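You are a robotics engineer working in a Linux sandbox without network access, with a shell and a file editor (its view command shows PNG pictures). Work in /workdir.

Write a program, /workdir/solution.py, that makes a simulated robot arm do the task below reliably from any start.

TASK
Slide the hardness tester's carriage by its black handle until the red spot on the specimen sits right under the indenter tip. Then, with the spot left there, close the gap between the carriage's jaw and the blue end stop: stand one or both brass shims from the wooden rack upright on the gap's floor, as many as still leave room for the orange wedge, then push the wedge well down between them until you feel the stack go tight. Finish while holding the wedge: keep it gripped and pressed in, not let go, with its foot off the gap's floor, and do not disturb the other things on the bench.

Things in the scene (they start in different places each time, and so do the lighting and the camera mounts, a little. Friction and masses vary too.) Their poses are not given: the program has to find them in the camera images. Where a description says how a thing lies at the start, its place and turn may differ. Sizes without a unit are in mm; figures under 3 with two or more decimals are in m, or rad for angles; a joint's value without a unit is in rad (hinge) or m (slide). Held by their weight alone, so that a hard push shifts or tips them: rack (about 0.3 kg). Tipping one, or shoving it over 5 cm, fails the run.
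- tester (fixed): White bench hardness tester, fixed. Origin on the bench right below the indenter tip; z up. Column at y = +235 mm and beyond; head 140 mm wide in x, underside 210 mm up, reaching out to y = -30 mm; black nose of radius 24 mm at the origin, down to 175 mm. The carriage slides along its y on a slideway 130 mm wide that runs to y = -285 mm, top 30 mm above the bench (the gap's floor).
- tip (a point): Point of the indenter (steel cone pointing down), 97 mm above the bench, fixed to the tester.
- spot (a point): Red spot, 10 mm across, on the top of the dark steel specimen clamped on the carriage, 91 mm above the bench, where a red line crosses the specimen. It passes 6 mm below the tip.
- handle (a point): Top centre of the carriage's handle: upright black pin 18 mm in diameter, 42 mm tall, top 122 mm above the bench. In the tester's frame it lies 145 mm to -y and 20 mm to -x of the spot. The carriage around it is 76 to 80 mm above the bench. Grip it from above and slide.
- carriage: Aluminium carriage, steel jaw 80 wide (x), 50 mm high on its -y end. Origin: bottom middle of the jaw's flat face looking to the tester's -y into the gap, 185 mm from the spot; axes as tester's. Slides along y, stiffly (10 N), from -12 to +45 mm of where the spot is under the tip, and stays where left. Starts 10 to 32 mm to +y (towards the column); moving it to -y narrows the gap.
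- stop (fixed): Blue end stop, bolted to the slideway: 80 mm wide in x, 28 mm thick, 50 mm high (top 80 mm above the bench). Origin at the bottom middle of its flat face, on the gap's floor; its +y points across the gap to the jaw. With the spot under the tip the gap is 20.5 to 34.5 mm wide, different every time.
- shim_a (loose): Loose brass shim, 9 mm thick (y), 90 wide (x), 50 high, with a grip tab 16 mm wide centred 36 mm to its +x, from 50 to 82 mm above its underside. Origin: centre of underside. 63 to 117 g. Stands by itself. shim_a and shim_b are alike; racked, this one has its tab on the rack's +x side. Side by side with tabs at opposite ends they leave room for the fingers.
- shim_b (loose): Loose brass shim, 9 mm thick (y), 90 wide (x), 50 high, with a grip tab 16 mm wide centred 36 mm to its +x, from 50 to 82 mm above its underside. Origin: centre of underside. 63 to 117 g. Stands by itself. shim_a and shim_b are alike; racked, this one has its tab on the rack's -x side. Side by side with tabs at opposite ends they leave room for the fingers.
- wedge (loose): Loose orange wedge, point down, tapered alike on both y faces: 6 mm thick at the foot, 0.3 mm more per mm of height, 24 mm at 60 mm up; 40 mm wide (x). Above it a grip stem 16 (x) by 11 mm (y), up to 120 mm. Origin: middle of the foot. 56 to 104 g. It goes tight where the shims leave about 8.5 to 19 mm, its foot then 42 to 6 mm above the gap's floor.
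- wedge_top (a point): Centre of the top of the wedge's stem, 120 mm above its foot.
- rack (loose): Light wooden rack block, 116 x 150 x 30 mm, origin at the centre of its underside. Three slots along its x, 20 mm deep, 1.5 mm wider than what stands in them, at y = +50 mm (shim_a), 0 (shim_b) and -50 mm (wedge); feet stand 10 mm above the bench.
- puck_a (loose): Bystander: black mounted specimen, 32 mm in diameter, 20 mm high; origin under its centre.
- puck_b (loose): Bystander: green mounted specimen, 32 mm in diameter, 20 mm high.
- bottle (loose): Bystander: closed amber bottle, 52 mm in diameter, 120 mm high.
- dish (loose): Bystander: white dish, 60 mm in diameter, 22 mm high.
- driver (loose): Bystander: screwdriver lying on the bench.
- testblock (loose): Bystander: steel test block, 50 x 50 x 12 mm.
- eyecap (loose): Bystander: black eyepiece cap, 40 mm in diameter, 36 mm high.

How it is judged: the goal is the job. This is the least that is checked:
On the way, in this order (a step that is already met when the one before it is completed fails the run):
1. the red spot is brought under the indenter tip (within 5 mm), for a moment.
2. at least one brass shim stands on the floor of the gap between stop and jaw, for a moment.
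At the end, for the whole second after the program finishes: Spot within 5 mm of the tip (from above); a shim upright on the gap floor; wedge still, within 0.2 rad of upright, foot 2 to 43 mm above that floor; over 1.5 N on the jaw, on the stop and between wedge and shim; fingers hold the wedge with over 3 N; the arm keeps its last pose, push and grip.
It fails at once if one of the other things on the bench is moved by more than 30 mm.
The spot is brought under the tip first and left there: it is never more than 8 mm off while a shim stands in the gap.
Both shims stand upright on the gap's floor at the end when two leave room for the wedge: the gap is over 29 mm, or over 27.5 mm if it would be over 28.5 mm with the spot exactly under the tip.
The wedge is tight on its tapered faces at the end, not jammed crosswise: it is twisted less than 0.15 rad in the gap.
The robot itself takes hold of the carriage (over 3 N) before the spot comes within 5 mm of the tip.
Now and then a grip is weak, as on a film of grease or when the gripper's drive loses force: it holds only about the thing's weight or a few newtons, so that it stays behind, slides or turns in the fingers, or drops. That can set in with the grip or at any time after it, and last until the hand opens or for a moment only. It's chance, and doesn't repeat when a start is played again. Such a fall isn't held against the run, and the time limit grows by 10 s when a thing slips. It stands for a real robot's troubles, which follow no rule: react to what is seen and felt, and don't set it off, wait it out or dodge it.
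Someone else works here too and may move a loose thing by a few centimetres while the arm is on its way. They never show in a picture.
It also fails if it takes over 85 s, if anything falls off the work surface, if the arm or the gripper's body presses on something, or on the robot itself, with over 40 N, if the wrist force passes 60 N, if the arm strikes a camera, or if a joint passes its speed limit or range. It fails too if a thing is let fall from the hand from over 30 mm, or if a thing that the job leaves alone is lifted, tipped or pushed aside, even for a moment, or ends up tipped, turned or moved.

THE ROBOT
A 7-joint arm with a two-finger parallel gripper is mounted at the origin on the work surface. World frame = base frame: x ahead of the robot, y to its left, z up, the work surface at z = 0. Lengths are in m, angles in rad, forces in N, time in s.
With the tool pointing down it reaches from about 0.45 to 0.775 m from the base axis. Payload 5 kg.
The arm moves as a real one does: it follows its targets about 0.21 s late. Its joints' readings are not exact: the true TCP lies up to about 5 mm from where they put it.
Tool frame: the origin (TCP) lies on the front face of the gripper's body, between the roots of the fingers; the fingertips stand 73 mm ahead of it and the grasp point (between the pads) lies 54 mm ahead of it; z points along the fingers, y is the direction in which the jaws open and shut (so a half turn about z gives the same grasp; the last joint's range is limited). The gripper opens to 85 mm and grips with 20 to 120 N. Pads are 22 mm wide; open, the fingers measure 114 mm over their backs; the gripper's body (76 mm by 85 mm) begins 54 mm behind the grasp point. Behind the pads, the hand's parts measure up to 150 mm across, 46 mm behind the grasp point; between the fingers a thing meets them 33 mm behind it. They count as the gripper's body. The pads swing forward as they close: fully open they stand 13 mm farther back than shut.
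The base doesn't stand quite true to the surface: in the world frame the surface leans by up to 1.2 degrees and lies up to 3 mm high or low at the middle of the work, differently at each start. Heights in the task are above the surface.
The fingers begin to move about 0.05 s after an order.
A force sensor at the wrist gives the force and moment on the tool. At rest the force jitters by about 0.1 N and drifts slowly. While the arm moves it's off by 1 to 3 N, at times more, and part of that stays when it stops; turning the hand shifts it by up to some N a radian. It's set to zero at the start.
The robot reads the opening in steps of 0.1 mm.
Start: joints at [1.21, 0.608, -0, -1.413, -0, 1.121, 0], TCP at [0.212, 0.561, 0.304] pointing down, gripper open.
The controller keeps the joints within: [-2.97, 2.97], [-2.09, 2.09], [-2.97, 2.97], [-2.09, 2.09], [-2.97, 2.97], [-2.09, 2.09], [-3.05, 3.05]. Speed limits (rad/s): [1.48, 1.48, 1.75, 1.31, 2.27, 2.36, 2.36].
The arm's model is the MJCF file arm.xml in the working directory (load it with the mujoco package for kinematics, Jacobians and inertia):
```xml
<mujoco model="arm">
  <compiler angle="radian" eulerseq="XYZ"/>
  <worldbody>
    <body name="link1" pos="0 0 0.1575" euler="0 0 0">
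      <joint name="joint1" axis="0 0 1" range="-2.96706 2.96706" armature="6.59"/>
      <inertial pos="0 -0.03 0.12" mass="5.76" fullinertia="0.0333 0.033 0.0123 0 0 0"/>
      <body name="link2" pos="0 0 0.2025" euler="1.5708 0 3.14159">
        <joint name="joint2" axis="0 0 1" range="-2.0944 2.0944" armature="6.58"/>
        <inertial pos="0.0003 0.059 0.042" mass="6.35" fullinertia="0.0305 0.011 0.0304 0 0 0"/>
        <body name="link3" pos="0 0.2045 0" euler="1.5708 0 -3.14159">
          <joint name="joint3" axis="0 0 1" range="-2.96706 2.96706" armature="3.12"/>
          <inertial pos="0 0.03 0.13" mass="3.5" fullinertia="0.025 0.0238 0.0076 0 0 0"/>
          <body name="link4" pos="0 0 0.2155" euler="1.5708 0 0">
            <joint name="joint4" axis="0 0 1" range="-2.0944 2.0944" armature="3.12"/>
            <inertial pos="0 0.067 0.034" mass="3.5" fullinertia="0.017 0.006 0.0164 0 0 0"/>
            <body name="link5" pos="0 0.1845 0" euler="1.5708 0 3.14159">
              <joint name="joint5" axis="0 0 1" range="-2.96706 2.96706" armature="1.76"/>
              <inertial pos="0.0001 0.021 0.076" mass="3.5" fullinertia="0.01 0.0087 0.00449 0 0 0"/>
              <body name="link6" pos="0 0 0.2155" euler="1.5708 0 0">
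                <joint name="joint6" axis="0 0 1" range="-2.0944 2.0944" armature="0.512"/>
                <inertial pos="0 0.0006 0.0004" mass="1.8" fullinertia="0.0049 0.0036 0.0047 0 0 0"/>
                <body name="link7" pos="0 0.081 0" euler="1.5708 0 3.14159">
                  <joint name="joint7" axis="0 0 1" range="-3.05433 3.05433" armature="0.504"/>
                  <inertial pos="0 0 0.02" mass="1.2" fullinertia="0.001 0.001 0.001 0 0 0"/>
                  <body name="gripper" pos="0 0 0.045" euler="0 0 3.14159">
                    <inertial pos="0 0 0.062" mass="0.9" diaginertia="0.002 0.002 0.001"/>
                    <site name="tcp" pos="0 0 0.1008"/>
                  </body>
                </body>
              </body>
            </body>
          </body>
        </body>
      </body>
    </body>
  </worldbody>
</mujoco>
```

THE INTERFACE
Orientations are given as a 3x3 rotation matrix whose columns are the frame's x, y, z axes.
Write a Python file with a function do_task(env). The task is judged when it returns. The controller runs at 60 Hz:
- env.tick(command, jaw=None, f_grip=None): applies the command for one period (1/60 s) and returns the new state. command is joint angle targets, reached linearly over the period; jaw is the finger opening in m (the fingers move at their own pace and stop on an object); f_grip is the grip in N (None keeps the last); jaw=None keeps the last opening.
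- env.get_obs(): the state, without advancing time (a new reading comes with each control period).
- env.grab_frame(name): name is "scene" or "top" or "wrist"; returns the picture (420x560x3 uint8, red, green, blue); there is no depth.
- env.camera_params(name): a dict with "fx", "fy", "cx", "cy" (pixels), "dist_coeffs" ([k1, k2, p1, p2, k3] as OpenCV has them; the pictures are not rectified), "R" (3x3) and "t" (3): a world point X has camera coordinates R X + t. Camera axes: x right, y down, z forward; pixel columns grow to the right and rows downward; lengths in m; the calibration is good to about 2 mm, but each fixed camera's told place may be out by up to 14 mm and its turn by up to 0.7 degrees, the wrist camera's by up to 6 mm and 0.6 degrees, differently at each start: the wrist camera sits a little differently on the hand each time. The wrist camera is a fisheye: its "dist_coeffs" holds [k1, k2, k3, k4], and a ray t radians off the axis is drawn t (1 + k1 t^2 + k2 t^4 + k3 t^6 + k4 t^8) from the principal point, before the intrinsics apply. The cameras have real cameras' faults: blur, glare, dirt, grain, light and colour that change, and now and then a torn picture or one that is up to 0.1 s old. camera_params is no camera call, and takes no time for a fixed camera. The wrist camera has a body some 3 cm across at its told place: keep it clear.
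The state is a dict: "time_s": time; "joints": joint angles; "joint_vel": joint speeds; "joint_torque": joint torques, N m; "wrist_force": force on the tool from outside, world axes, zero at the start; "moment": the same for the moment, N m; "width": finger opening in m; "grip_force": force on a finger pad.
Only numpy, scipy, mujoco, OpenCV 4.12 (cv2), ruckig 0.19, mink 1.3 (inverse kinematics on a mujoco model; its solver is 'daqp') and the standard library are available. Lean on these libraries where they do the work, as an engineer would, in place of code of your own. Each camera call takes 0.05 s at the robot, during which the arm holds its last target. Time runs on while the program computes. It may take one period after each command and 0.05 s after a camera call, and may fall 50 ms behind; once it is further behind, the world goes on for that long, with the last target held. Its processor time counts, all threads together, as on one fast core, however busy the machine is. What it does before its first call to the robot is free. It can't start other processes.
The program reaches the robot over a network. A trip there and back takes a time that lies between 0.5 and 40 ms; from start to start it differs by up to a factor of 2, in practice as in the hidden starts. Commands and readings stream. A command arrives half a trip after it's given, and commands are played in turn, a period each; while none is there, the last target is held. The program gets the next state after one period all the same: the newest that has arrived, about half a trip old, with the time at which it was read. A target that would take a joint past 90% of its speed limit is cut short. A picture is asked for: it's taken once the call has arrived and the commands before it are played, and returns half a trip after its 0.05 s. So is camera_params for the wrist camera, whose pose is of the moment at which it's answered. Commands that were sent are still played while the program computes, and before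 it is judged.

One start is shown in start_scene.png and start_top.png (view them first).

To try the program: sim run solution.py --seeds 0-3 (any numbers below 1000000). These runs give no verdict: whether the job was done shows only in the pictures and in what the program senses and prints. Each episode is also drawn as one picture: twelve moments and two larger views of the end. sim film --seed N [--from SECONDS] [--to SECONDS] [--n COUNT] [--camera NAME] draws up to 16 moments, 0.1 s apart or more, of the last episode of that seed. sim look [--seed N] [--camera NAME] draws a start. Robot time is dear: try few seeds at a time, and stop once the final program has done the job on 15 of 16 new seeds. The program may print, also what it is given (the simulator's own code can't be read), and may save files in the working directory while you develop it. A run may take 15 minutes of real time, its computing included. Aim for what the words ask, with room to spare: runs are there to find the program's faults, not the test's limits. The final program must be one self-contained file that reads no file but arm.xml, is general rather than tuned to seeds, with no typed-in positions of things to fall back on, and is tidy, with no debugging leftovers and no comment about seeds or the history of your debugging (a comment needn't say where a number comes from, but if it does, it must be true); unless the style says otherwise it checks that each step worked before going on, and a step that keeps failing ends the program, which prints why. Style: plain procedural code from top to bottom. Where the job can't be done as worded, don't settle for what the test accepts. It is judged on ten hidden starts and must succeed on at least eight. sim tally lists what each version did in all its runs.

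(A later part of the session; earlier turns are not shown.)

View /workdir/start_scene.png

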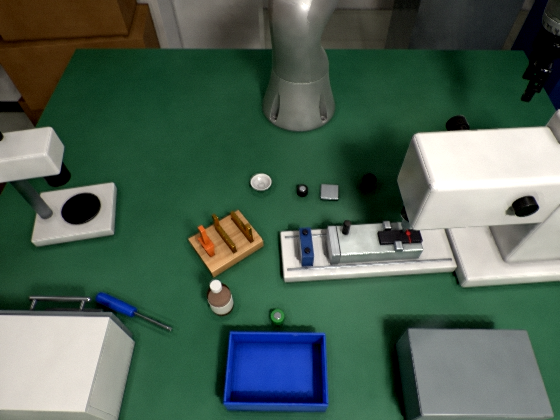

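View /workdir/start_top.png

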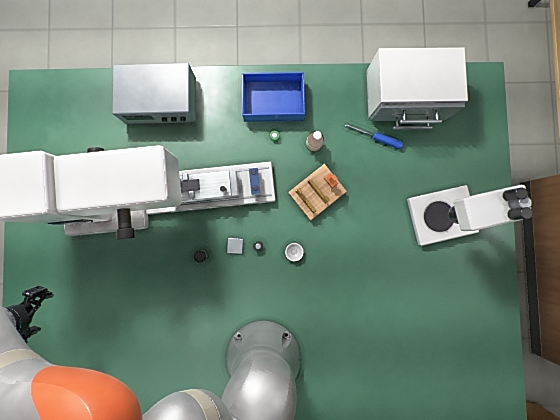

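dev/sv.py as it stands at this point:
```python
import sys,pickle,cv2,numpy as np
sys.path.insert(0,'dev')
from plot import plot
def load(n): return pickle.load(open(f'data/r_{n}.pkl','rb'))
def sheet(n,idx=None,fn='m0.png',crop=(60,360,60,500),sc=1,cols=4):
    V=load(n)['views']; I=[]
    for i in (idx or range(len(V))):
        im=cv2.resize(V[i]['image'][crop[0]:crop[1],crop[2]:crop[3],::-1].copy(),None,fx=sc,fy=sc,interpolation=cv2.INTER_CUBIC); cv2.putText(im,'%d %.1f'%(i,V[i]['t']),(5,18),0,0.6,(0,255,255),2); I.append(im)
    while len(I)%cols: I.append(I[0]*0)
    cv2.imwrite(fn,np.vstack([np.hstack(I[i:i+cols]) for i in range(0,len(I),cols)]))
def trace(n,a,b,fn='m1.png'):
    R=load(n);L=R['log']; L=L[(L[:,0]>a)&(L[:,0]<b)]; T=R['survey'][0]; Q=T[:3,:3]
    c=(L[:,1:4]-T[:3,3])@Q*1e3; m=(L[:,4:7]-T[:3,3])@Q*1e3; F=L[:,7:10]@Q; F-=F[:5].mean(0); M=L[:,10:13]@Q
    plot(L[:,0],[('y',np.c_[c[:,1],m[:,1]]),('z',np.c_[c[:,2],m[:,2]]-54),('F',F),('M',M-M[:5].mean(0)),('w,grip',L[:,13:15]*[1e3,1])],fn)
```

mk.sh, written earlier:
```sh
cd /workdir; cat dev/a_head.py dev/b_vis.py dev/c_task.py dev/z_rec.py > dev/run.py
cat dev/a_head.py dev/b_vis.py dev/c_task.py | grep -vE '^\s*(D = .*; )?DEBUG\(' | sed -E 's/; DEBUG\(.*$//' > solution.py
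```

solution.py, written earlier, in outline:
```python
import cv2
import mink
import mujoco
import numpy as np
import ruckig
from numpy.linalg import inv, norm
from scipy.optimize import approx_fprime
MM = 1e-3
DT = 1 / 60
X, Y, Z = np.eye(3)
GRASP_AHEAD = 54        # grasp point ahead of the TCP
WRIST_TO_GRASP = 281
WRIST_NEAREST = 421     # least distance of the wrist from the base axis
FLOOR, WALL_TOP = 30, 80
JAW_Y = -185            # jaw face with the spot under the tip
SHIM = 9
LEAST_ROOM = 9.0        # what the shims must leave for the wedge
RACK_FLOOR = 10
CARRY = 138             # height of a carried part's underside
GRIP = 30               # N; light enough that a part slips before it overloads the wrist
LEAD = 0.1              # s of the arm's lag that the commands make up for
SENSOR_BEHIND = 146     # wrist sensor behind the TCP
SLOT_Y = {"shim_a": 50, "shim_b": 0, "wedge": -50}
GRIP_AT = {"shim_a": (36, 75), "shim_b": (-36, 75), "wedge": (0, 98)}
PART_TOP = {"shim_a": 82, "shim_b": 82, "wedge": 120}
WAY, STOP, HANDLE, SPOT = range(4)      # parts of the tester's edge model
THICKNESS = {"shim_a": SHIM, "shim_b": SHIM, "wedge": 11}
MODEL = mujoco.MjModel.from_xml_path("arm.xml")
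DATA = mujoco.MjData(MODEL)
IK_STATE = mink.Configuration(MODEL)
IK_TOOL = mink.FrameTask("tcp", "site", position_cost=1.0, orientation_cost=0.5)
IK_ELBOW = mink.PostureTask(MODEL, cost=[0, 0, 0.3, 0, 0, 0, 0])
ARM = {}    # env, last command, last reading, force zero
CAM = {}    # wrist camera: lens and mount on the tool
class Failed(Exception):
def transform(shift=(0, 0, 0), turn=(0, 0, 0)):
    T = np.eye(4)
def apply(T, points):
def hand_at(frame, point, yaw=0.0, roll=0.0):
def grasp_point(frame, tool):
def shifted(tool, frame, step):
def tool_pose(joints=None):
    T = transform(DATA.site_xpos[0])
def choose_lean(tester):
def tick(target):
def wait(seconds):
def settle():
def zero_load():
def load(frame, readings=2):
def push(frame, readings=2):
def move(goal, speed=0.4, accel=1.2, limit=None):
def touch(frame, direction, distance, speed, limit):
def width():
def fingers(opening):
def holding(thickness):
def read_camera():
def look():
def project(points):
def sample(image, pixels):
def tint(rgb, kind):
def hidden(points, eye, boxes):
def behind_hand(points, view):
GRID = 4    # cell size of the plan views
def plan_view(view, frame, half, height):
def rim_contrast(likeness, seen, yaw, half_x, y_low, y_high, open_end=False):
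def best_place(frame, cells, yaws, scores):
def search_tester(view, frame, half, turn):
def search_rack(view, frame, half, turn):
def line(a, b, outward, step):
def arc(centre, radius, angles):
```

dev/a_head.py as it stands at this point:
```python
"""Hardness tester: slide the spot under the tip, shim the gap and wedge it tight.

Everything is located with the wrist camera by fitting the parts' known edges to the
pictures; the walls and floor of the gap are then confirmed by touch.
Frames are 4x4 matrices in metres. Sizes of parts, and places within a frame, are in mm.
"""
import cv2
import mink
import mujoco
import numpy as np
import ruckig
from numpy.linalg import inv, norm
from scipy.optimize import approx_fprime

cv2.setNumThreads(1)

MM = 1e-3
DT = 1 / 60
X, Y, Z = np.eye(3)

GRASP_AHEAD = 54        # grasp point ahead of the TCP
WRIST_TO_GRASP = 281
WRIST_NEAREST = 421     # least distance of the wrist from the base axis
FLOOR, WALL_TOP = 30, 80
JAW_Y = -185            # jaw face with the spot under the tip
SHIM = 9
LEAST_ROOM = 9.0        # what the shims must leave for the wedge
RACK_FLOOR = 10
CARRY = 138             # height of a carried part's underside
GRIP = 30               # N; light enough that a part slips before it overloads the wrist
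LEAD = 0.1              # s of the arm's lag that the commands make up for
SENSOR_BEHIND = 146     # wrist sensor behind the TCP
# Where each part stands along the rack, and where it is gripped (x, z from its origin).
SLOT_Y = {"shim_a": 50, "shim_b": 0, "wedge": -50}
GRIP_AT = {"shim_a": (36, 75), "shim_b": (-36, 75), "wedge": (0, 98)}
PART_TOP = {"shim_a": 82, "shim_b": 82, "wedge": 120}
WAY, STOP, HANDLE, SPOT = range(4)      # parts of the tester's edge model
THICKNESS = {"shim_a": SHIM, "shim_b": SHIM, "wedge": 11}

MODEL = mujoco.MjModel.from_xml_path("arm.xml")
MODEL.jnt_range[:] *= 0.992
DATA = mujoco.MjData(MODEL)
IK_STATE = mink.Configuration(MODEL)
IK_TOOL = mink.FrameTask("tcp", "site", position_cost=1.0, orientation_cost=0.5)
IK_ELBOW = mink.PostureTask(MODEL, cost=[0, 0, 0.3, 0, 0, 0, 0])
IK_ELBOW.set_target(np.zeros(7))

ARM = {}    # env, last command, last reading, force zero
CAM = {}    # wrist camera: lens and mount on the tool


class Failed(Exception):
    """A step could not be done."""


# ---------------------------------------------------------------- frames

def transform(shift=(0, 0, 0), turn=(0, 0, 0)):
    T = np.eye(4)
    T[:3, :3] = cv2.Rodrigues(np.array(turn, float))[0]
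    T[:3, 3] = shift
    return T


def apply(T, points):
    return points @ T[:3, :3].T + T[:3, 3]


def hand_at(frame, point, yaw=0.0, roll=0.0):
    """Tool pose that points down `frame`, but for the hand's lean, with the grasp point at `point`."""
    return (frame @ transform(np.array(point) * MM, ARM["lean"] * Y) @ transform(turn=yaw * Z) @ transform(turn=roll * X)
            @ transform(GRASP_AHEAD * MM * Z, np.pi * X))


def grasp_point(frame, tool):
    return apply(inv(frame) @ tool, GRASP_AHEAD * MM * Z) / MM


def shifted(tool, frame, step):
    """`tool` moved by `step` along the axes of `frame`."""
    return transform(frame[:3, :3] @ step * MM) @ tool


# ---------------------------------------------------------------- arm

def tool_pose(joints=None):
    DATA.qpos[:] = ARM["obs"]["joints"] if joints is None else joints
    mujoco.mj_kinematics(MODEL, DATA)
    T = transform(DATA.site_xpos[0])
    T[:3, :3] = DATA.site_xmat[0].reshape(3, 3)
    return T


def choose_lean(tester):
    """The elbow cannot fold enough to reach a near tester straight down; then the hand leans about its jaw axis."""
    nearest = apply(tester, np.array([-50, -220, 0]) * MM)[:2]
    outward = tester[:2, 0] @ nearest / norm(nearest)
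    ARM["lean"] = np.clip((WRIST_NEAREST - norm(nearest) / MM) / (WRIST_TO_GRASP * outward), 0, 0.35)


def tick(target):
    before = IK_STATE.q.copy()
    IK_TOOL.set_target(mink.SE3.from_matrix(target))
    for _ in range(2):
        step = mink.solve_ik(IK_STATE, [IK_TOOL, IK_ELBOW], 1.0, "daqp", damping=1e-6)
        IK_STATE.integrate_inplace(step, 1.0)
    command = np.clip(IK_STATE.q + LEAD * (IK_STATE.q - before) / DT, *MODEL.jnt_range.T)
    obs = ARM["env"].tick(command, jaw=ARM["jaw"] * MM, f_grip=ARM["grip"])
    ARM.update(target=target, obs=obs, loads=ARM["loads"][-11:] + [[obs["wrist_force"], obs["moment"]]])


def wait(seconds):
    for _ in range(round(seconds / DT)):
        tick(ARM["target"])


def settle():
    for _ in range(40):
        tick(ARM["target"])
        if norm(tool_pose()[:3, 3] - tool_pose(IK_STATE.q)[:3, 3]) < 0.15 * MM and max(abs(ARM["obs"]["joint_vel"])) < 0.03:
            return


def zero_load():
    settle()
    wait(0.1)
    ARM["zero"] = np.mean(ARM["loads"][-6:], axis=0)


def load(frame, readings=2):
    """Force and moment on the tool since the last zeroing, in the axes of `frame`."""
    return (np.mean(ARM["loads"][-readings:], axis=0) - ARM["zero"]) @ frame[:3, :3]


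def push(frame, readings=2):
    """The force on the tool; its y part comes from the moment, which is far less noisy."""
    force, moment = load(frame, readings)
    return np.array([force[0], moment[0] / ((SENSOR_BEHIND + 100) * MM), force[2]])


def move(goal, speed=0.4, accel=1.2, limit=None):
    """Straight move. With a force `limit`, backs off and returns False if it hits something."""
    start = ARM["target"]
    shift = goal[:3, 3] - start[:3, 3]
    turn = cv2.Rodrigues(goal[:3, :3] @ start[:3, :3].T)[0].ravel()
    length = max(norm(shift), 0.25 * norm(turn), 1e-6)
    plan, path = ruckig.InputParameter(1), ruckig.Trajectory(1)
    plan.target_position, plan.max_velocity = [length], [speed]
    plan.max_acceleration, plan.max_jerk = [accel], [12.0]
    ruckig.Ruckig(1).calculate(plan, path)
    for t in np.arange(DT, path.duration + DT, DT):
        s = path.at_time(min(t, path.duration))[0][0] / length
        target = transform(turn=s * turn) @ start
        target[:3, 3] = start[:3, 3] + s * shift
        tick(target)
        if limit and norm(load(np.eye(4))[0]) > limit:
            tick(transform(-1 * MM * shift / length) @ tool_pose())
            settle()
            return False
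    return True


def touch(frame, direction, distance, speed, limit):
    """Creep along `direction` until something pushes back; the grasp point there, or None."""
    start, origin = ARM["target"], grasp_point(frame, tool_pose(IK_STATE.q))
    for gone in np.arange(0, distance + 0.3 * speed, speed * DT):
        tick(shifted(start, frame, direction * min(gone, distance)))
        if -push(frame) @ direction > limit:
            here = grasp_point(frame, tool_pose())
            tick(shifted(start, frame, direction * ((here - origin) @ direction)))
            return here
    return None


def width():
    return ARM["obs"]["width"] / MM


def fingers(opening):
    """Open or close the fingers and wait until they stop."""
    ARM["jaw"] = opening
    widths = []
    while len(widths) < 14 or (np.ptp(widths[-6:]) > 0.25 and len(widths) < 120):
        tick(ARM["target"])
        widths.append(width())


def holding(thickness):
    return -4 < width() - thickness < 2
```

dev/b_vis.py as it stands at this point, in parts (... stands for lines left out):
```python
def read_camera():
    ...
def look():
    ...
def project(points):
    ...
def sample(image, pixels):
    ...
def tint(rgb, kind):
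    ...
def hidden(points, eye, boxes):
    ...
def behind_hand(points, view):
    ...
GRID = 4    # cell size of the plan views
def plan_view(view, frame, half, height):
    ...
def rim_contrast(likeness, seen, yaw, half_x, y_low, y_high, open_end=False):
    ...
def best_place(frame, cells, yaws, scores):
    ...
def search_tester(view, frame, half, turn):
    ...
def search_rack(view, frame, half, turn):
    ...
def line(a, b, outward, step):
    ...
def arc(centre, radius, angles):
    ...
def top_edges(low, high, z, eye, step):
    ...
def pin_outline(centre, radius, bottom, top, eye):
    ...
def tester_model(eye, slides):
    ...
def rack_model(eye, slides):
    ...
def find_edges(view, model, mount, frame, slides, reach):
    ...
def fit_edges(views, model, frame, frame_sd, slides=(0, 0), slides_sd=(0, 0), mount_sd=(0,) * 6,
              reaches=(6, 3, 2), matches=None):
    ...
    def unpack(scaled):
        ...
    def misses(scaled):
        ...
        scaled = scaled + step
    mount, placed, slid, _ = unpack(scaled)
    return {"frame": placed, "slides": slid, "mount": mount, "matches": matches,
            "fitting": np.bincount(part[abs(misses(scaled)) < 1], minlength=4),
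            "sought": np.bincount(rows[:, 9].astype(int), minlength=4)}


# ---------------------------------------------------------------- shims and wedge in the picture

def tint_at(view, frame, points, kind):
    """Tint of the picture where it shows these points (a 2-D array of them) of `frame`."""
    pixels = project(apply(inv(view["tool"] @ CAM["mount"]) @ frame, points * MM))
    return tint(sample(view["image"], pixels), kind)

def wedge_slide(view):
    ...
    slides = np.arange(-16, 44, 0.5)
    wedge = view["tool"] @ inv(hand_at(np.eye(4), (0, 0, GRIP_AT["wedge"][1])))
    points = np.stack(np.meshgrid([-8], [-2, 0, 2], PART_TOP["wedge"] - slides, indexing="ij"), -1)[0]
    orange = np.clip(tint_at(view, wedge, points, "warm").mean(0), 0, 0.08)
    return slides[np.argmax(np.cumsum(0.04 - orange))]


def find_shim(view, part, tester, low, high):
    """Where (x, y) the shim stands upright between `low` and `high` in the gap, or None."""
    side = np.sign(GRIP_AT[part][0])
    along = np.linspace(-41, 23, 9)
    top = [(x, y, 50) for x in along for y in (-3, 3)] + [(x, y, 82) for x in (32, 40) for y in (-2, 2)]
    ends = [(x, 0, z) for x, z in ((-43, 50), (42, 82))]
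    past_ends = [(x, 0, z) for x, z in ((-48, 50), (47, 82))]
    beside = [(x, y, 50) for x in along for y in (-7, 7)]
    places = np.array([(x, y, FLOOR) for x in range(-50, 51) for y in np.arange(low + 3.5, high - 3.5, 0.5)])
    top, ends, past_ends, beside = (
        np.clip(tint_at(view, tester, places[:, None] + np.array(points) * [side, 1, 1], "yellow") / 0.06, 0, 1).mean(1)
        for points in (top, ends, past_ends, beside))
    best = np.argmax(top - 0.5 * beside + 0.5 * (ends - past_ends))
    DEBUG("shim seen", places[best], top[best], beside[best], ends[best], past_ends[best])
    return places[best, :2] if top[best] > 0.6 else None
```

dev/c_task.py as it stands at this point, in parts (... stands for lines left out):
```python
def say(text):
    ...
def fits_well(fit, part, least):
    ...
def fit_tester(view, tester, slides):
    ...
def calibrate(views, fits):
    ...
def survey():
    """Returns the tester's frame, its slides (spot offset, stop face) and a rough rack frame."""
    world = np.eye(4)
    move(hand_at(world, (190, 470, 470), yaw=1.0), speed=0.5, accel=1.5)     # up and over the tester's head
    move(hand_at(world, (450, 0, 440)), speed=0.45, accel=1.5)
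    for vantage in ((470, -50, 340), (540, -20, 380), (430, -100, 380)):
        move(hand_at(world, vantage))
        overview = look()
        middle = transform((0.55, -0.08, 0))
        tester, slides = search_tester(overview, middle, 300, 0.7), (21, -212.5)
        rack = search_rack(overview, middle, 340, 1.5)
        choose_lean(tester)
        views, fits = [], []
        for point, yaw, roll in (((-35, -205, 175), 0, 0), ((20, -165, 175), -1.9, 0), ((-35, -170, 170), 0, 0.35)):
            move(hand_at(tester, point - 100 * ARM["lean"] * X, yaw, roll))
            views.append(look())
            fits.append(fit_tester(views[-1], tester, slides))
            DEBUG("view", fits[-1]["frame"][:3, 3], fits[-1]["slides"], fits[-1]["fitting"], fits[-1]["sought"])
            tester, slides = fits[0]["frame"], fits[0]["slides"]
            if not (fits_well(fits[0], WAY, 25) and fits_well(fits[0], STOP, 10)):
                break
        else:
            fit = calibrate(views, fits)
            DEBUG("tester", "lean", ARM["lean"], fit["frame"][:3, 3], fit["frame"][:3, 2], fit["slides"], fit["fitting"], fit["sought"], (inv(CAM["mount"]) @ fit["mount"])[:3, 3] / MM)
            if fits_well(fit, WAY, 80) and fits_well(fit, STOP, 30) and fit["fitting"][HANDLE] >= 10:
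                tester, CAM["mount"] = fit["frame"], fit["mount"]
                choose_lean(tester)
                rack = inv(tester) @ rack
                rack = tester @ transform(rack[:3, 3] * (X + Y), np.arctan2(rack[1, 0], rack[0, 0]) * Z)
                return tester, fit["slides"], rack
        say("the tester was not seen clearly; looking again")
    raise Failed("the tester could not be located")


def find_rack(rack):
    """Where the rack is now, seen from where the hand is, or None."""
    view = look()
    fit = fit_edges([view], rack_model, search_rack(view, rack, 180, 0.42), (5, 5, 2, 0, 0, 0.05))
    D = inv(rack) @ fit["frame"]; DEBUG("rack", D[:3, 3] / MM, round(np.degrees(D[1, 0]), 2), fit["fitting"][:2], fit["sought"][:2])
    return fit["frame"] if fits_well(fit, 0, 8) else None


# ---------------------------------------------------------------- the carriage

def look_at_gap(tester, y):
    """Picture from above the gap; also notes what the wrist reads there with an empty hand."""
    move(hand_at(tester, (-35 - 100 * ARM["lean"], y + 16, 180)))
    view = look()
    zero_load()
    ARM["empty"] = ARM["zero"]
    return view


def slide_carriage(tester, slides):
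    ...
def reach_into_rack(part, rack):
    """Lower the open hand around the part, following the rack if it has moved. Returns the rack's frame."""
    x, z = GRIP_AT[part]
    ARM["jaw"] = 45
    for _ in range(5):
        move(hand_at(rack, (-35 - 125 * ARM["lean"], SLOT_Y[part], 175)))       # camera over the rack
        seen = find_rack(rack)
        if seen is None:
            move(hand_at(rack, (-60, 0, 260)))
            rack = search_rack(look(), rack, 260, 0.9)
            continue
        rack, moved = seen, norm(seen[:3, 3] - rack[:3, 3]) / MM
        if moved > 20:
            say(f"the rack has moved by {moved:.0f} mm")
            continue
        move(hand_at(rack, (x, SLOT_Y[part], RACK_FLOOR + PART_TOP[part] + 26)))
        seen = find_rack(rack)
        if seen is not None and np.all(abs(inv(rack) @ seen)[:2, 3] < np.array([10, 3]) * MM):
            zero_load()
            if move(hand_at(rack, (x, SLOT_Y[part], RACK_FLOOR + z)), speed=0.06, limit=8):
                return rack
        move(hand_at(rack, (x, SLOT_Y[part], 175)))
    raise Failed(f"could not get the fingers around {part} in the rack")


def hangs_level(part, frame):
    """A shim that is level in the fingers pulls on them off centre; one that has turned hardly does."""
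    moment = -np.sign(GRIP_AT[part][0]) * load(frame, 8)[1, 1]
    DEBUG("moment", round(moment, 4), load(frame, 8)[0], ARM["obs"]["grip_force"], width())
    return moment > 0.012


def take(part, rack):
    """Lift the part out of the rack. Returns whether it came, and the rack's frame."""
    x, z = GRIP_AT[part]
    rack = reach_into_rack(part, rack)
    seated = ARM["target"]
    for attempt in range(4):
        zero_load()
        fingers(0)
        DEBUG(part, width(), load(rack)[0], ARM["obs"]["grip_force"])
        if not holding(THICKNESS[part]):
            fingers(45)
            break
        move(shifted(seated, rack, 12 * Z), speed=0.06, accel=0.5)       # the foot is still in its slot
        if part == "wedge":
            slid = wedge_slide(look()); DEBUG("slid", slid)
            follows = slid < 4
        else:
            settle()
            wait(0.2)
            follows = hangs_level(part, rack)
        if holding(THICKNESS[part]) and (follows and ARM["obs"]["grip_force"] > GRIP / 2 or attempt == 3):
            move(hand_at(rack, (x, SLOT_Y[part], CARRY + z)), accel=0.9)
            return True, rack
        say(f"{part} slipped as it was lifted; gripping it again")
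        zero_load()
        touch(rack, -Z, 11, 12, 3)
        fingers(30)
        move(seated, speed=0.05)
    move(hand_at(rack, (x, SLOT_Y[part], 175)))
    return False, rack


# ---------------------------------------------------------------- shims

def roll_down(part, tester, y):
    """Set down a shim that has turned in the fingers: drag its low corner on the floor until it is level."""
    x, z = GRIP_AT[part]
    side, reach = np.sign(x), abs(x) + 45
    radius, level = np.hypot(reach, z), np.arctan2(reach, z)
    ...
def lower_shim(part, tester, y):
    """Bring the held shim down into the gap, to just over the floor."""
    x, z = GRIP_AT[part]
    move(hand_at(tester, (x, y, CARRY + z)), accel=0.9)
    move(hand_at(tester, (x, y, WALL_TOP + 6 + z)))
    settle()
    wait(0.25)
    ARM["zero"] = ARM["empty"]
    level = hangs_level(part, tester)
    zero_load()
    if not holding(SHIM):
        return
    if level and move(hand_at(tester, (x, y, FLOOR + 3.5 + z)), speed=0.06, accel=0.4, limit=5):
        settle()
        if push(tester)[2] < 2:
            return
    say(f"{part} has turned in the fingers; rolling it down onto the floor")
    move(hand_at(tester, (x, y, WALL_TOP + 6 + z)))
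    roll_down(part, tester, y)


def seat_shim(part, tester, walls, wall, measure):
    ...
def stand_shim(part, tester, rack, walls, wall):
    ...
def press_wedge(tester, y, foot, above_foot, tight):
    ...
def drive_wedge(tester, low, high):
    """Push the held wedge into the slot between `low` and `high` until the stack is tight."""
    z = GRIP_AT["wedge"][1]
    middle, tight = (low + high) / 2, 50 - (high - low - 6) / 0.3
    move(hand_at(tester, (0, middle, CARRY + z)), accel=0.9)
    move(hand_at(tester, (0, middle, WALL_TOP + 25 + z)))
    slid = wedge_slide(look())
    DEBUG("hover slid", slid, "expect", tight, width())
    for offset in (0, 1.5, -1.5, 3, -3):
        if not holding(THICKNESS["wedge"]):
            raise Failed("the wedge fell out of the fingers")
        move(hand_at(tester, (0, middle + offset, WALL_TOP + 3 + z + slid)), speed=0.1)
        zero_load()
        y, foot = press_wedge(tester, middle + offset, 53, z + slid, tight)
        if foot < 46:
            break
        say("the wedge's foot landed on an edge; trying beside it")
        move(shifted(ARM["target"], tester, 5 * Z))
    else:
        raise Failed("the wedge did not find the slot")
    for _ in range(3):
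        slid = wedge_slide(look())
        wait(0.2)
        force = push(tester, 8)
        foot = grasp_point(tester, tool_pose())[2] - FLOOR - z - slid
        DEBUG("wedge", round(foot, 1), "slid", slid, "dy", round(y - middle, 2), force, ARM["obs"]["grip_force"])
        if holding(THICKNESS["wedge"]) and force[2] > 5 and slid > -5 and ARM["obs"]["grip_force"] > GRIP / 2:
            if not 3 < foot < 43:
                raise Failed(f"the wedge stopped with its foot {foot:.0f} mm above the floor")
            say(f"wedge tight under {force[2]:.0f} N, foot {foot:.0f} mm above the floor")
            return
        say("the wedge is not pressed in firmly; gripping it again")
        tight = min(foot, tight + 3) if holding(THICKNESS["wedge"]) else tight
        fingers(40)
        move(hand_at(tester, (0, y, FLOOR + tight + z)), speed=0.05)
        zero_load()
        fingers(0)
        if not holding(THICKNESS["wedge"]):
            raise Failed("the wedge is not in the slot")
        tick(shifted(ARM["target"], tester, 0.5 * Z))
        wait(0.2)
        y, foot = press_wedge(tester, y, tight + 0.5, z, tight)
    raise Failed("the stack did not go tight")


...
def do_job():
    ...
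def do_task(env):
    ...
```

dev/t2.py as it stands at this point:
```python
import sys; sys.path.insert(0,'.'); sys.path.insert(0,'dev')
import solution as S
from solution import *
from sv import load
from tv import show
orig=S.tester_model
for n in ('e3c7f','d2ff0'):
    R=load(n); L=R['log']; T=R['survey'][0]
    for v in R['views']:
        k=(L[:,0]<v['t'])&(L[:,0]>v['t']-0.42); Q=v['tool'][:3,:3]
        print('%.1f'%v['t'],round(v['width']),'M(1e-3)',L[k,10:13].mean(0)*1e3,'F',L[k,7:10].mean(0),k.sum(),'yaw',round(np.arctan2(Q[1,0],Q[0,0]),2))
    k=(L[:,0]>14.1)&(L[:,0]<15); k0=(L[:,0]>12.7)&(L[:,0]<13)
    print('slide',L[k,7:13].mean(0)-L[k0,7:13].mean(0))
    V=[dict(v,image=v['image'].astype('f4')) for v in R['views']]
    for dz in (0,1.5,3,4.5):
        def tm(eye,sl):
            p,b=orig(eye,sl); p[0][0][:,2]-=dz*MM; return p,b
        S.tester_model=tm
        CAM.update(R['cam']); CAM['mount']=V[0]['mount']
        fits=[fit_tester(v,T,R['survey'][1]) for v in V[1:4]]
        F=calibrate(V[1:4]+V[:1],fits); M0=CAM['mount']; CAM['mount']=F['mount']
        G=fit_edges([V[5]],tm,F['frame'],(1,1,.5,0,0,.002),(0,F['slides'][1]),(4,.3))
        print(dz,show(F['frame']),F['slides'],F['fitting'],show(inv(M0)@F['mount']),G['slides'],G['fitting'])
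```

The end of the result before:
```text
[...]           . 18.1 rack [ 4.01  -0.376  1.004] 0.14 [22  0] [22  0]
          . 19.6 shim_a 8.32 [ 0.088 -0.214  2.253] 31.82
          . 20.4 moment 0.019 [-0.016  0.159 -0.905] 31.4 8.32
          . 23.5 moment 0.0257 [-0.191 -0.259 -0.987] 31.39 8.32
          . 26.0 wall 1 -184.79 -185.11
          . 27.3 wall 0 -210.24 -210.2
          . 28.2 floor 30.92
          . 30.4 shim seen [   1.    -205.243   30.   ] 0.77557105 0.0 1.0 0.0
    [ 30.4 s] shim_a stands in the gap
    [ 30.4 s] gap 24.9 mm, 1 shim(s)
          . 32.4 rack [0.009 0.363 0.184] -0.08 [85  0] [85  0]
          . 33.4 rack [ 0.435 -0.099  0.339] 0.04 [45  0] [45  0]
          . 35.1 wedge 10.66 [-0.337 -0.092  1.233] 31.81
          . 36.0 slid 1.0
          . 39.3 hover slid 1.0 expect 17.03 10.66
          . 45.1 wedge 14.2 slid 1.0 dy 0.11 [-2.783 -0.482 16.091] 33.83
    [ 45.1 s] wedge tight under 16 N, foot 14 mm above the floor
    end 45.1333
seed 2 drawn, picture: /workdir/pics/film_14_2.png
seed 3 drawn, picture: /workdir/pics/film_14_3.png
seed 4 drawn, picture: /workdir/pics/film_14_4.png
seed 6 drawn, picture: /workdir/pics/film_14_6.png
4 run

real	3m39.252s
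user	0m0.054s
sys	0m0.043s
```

```bash
cd /workdir; python - <<'E'
import sys; sys.path.insert(0,'dev')
from sv import *
trace('e89f6',32,46.2)
L=load('e89f6')['log']; k=(L[:,0]>32.5)&(L[:,0]<44); print(np.c_[L[k,0],L[k,13]*1e3,L[k,14]][::10].round(2).tolist())
E
```

View /workdir/m1.png

```text
[[32.51, 44.97, 0.0], [32.67, 25.55, 0.0], [32.84, 10.66, 31.71], [33.01, 10.66, 31.4], [33.17, 10.66, 31.41], [33.34, 10.66, 31.41], [33.74, 10.8, 19.56], [33.91, 10.8, 19.56], [34.08, 10.8, 19.56], [34.24, 10.8, 19.57], [34.41, 10.8, 19.57], [34.58, 10.8, 19.57], [34.74, 10.8, 19.58], [34.91, 10.8, 19.56], [35.08, 10.8, 19.56], [35.24, 10.8, 19.56], [35.41, 10.8, 19.56], [35.58, 10.8, 19.56], [35.74, 10.8, 19.56], [35.91, 10.8, 19.56], [36.08, 10.8, 19.56], [36.24, 10.8, 19.56], [36.41, 10.8, 19.56], [36.81, 10.8, 19.56], [36.98, 10.8, 19.56], [37.14, 10.8, 19.56], [37.31, 10.8, 19.56], [37.48, 10.8, 19.56], [37.64, 10.8, 19.56], [37.81, 10.8, 19.56], [37.98, 10.8, 19.56], [38.14, 10.8, 19.56], [38.31, 10.8, 19.56], [38.48, 10.8, 19.56], [38.64, 10.8, 19.56], [38.81, 10.8, 19.56], [38.98, 10.8, 19.56], [39.14, 10.8, 19.56], [39.31, 10.8, 19.56], [39.48, 10.8, 19.56], [39.64, 10.8, 19.56], [39.81, 10.8, 19.56], [39.98, 10.8, 19.56], [40.14, 10.8, 19.56], [40.31, 10.8, 19.56], [40.48, 10.8, 19.56], [40.64, 10.8, 19.56], [40.81, 10.8, 19.56], [40.98, 10.8, 19.56], [41.14, 10.8, 19.56], [41.31, 10.8, 19.81], [41.48, 10.8, 19.58], [41.64, 10.8, 19.56], [41.81, 10.8, 19.56], [41.98, 10.8, 19.56], [42.14, 10.8, 19.56], [42.31, 10.8, 19.57], [42.48, 10.8, 19.57], [42.64, 10.8, 19.57], [43.04, 10.8, 19.56], [43.21, 10.8, 19.56], [43.38, 30.22, 0.0], [43.54, 40.0, 0.0], [43.71, 40.0, 0.0], [43.88, 40.0, 0.0]]
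```

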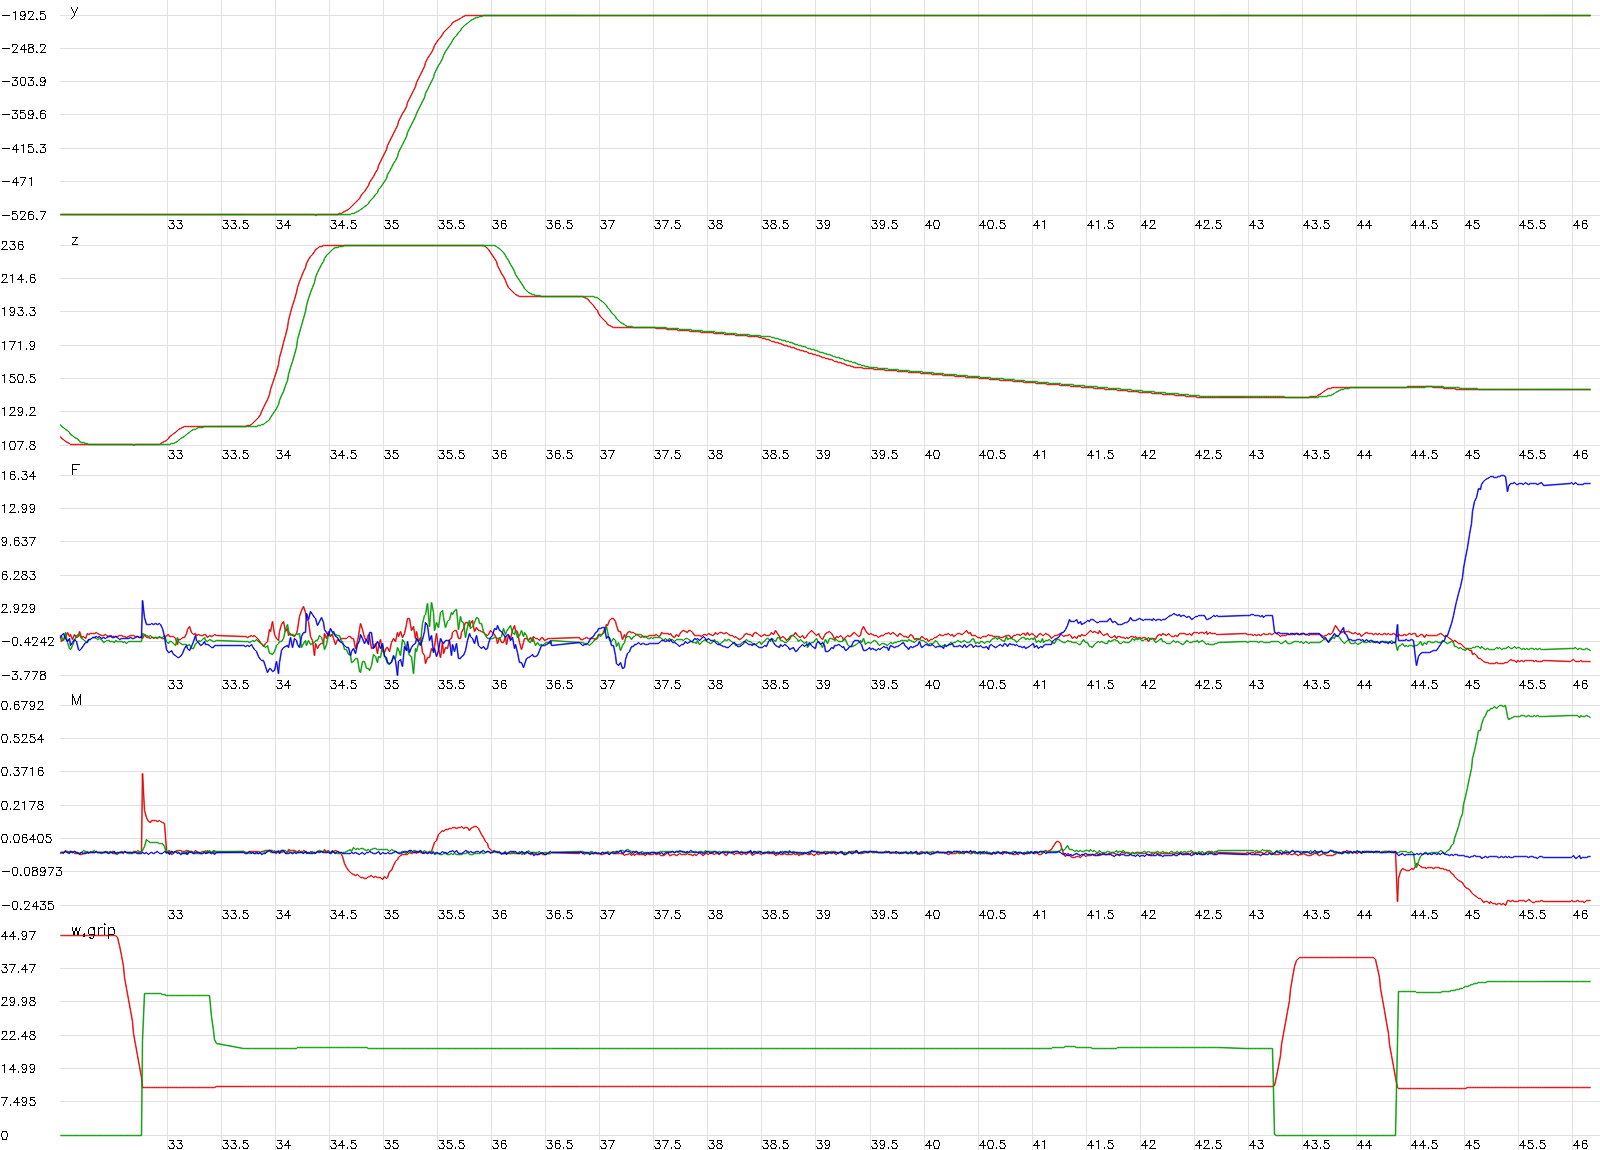

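```bash
cd /workdir; cat > dev/ed.py <<'E'
def rep(f,*pairs):
    s=open(f).read()
    for a,b in pairs:
        assert a in s,a
        s=s.replace(a,b)
    open(f,'w').write(s)
def cut(f,a,b,new):
    s=open(f).read(); i=s.index(a); j=s.index(b,i) if b else len(s)
    open(f,'w').write(s[:i]+new+s[j:])
E
python - <<'E'
import sys; sys.path.insert(0,'dev')
from ed import *
rep('dev/a_head.py',('LEAST_ROOM = 9.0','LEAST_ROOM = 8.5'),('''    return -4 < width() - thickness < 2
''','''    return -4 < width() - thickness < 2


def full_grip():
    return ARM["obs"]["grip_force"] > 0.8 * GRIP
'''))
rep('dev/b_vis.py',('def find_shim(','''def shim_turn(view, part):
    """How far (rad) the shim has swung down in the fingers, from where its end is seen."""
    x, z = GRIP_AT[part]
    upright = view["tool"] @ inv(hand_at(np.eye(4), (0, 0, 0)))
    corner = np.array([45 - x, 0, (0 if x > 0 else 50) - z])        # the corner that ends its outline
    turns = np.arange(-0.12, 0.9, 0.01)
    points = np.array([[apply(transform(turn=-np.sign(x) * t * Y), corner + y * Y) for t in turns] for y in (-2, 0, 2)])
    yellow = np.sign(x) * np.clip(tint_at(view, upright, points, "yellow").mean(0), 0, 0.12)
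    drop = np.convolve(yellow, [-1] * 6 + [1] * 6, "valid")
    DEBUG("turn", turns[np.argmax(drop) + 6], drop.max() / 6, ARM["obs"]["grip_force"])
    return turns[np.argmax(drop) + 6]


def find_shim('''))
cut('dev/c_task.py','def hangs_level','# ---------------------------------------------------------------- shims','''def take(part, rack):
    """Lift the part out of the rack. Returns whether it came, and the rack's frame."""
    x, z = GRIP_AT[part]
    for _ in range(3):
        rack = reach_into_rack(part, rack)
        seated = ARM["target"]
        for tries_left in (2, 1, 0):
            zero_load()
            fingers(0)
            DEBUG(part, width(), load(rack)[0], ARM["obs"]["grip_force"])
            if not holding(THICKNESS[part]):
                say(f"{part} is not in the rack")
                fingers(45)
                move(hand_at(rack, (x, SLOT_Y[part], 175)))
                return False, rack
            firm = touch(rack, -Z, 1.5, 3, 6) is not None       # a weak grip slides before it can press this hard
            if firm or not tries_left:
                move(shifted(seated, rack, 10 * Z), speed=0.06, accel=0.5)      # the foot is still in its slot
                if full_grip() or not tries_left:
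                    break
                zero_load()
                touch(rack, -Z, 9, 12, 3)
            say(f"the grip on {part} is weak; gripping it again")
            fingers(30)
            move(seated, speed=0.05)
        move(hand_at(rack, (x, SLOT_Y[part], CARRY + z)), accel=0.9)
        wait(0.15)
        if holding(THICKNESS[part]):
            return True, rack
        say(f"{part} slipped out as it was lifted")
    return False, rack


''')
rep('dev/c_task.py',
('''    settle()
    wait(0.25)
    ARM["zero"] = ARM["empty"]
    level = hangs_level(part, tester)
''','''    level = shim_turn(look(), part) < 0.09
'''),
('''def look_at_gap(tester, y):
    """Picture from above the gap; also notes what the wrist reads there with an empty hand."""
''','''def look_at_gap(tester, y):
    """A picture from straight above this y of the slideway."""
'''),
('''    view = look()
    zero_load()
    ARM["empty"] = ARM["zero"]
    return view
''','''    return look()
'''),
('np.array([10, 3])','np.array([14, 3])'),
('ARM["obs"]["grip_force"] > GRIP / 2','full_grip()'))
E
cat >> dev/z_rec.py <<'E'
_do2=do_task
def do_task(env):
    _do2(env); L=REC['log']; h=(L[:,14]>0.5)&(L[:,13]<0.02); w=h&(L[:,14]<26)
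    w=w&np.roll(w,3)&np.roll(w,-3); e=np.flatnonzero(np.diff(w.astype(int)))
    print('WEAK',[(round(L[a,0],1),round(L[b,0],1),round(float(np.median(L[a:b+1,14])),1)) for a,b in zip(e[::2],e[1::2])],'q4',L[:,18].min().round(3))
E
cat > dev/hook_turn.py <<'E'
_take=take
def take(part,rack):
    if part=='wedge': return _take(part,rack)
    lean=ARM['lean']; extra={'shim_a':0.5,'shim_b':-0.33}[part]
    rack=reach_into_rack(part,rack); x,z=GRIP_AT[part]
    ARM['lean']=lean+extra; move(hand_at(rack,(x,SLOT_Y[part],RACK_FLOOR+z+1))); settle(); fingers(0)
    move(hand_at(rack,(x,SLOT_Y[part],185+z))); ARM['lean']=lean; move(hand_at(rack,(x,SLOT_Y[part],185+z)))
    return True,rack
E
sh dev/mk.sh; python -c "import solution"; cat dev/run.py dev/hook_turn.py > dev/run_t.py; sim run dev/run_t.py --seeds 4
```

```text
seed 4: ran (46.8 s, 0.26 s of it while the program computed)
  peaks (forces smoothed over 0.04 s; joint_speed as a share of its limit): {'wrist_N': 13.55, 'joint_speed': 0.9}
  printed:
    id 66857
          .  5.5 view [ 0.524  0.312 -0.006] [  29.019 -213.829] [92 46 19  0] [94 46 22  0]
          .  7.6 view [ 0.526  0.312 -0.007] [  32.783 -213.685] [66 46  3  0] [66 46  4  0]
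          .  9.8 view [ 0.525  0.315 -0.007] [  29.382 -213.785] [69 41 15  0] [69 41 22  0]
          .  9.8 tester lean 0.0 [ 0.526  0.311 -0.   ] [0.02  0.004 1.   ] [  29.215 -213.871] [226 137  40   0] [229 138  49   0] [-0.571  3.041 -7.131]
          . 12.0 handle 16.94 [[-0.535  1.872  3.105] [ 0.28   0.17   0.023]] 29.17
          . 13.4 slid [[-3.287 10.479  2.894] [ 2.002  0.705  0.01 ]] 29.45 16.94
          . 15.3 after [   0.012 -213.809] [94 28 21  6] [94 28 22  6] [ 0.137 -0.305 -0.016]
    [ 15.3 s] spot under the tip, +0.0 mm off
          . 17.1 rack [ 2.475 -9.628  0.876] 0.09 [81  0] [81  0]
          . 18.3 rack [ 8.008 -0.134  0.995] -0.04 [19  0] [21  0]
          . 25.1 turn 0.43 0.0015652109868824482 0.0
    [ 25.2 s] shim_a is no longer in the fingers
          . 27.1 shim seen [  13.    -198.371   30.   ] 0.0034355568 0.0 0.040848445 0.0
          . 29.0 rack [-0.203  0.176 -0.031] 0.05 [79  0] [79  0]
          . 30.1 rack [ 0.228  0.271 -0.068] -0.1 [63  0] [63  0]
          . 36.2 turn 0.34 0.1 31.25
    [ 36.3 s] shim_b has turned in the fingers; rolling it down onto the floor
          . 39.2 roll None 0
          . 41.8 rolled 0.82 [1.827 0.111 3.549]
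          . 43.0 wall 0 -213.87 -213.68
          . 43.6 floor 34.03
          . 45.5 shim seen [  -2.    -208.371   30.   ] 1.0 0.19924627 1.0 0.0
    [ 45.5 s] shim_b stands in the gap
    [ 45.5 s] giving up: a shim was lost, and 1 will not do for a gap of 28.6 mm
    end 45.4917
    WEAK [] q4 -1.89
seed 4 drawn, picture: /workdir/pics/film_15_4.png
1 run
```

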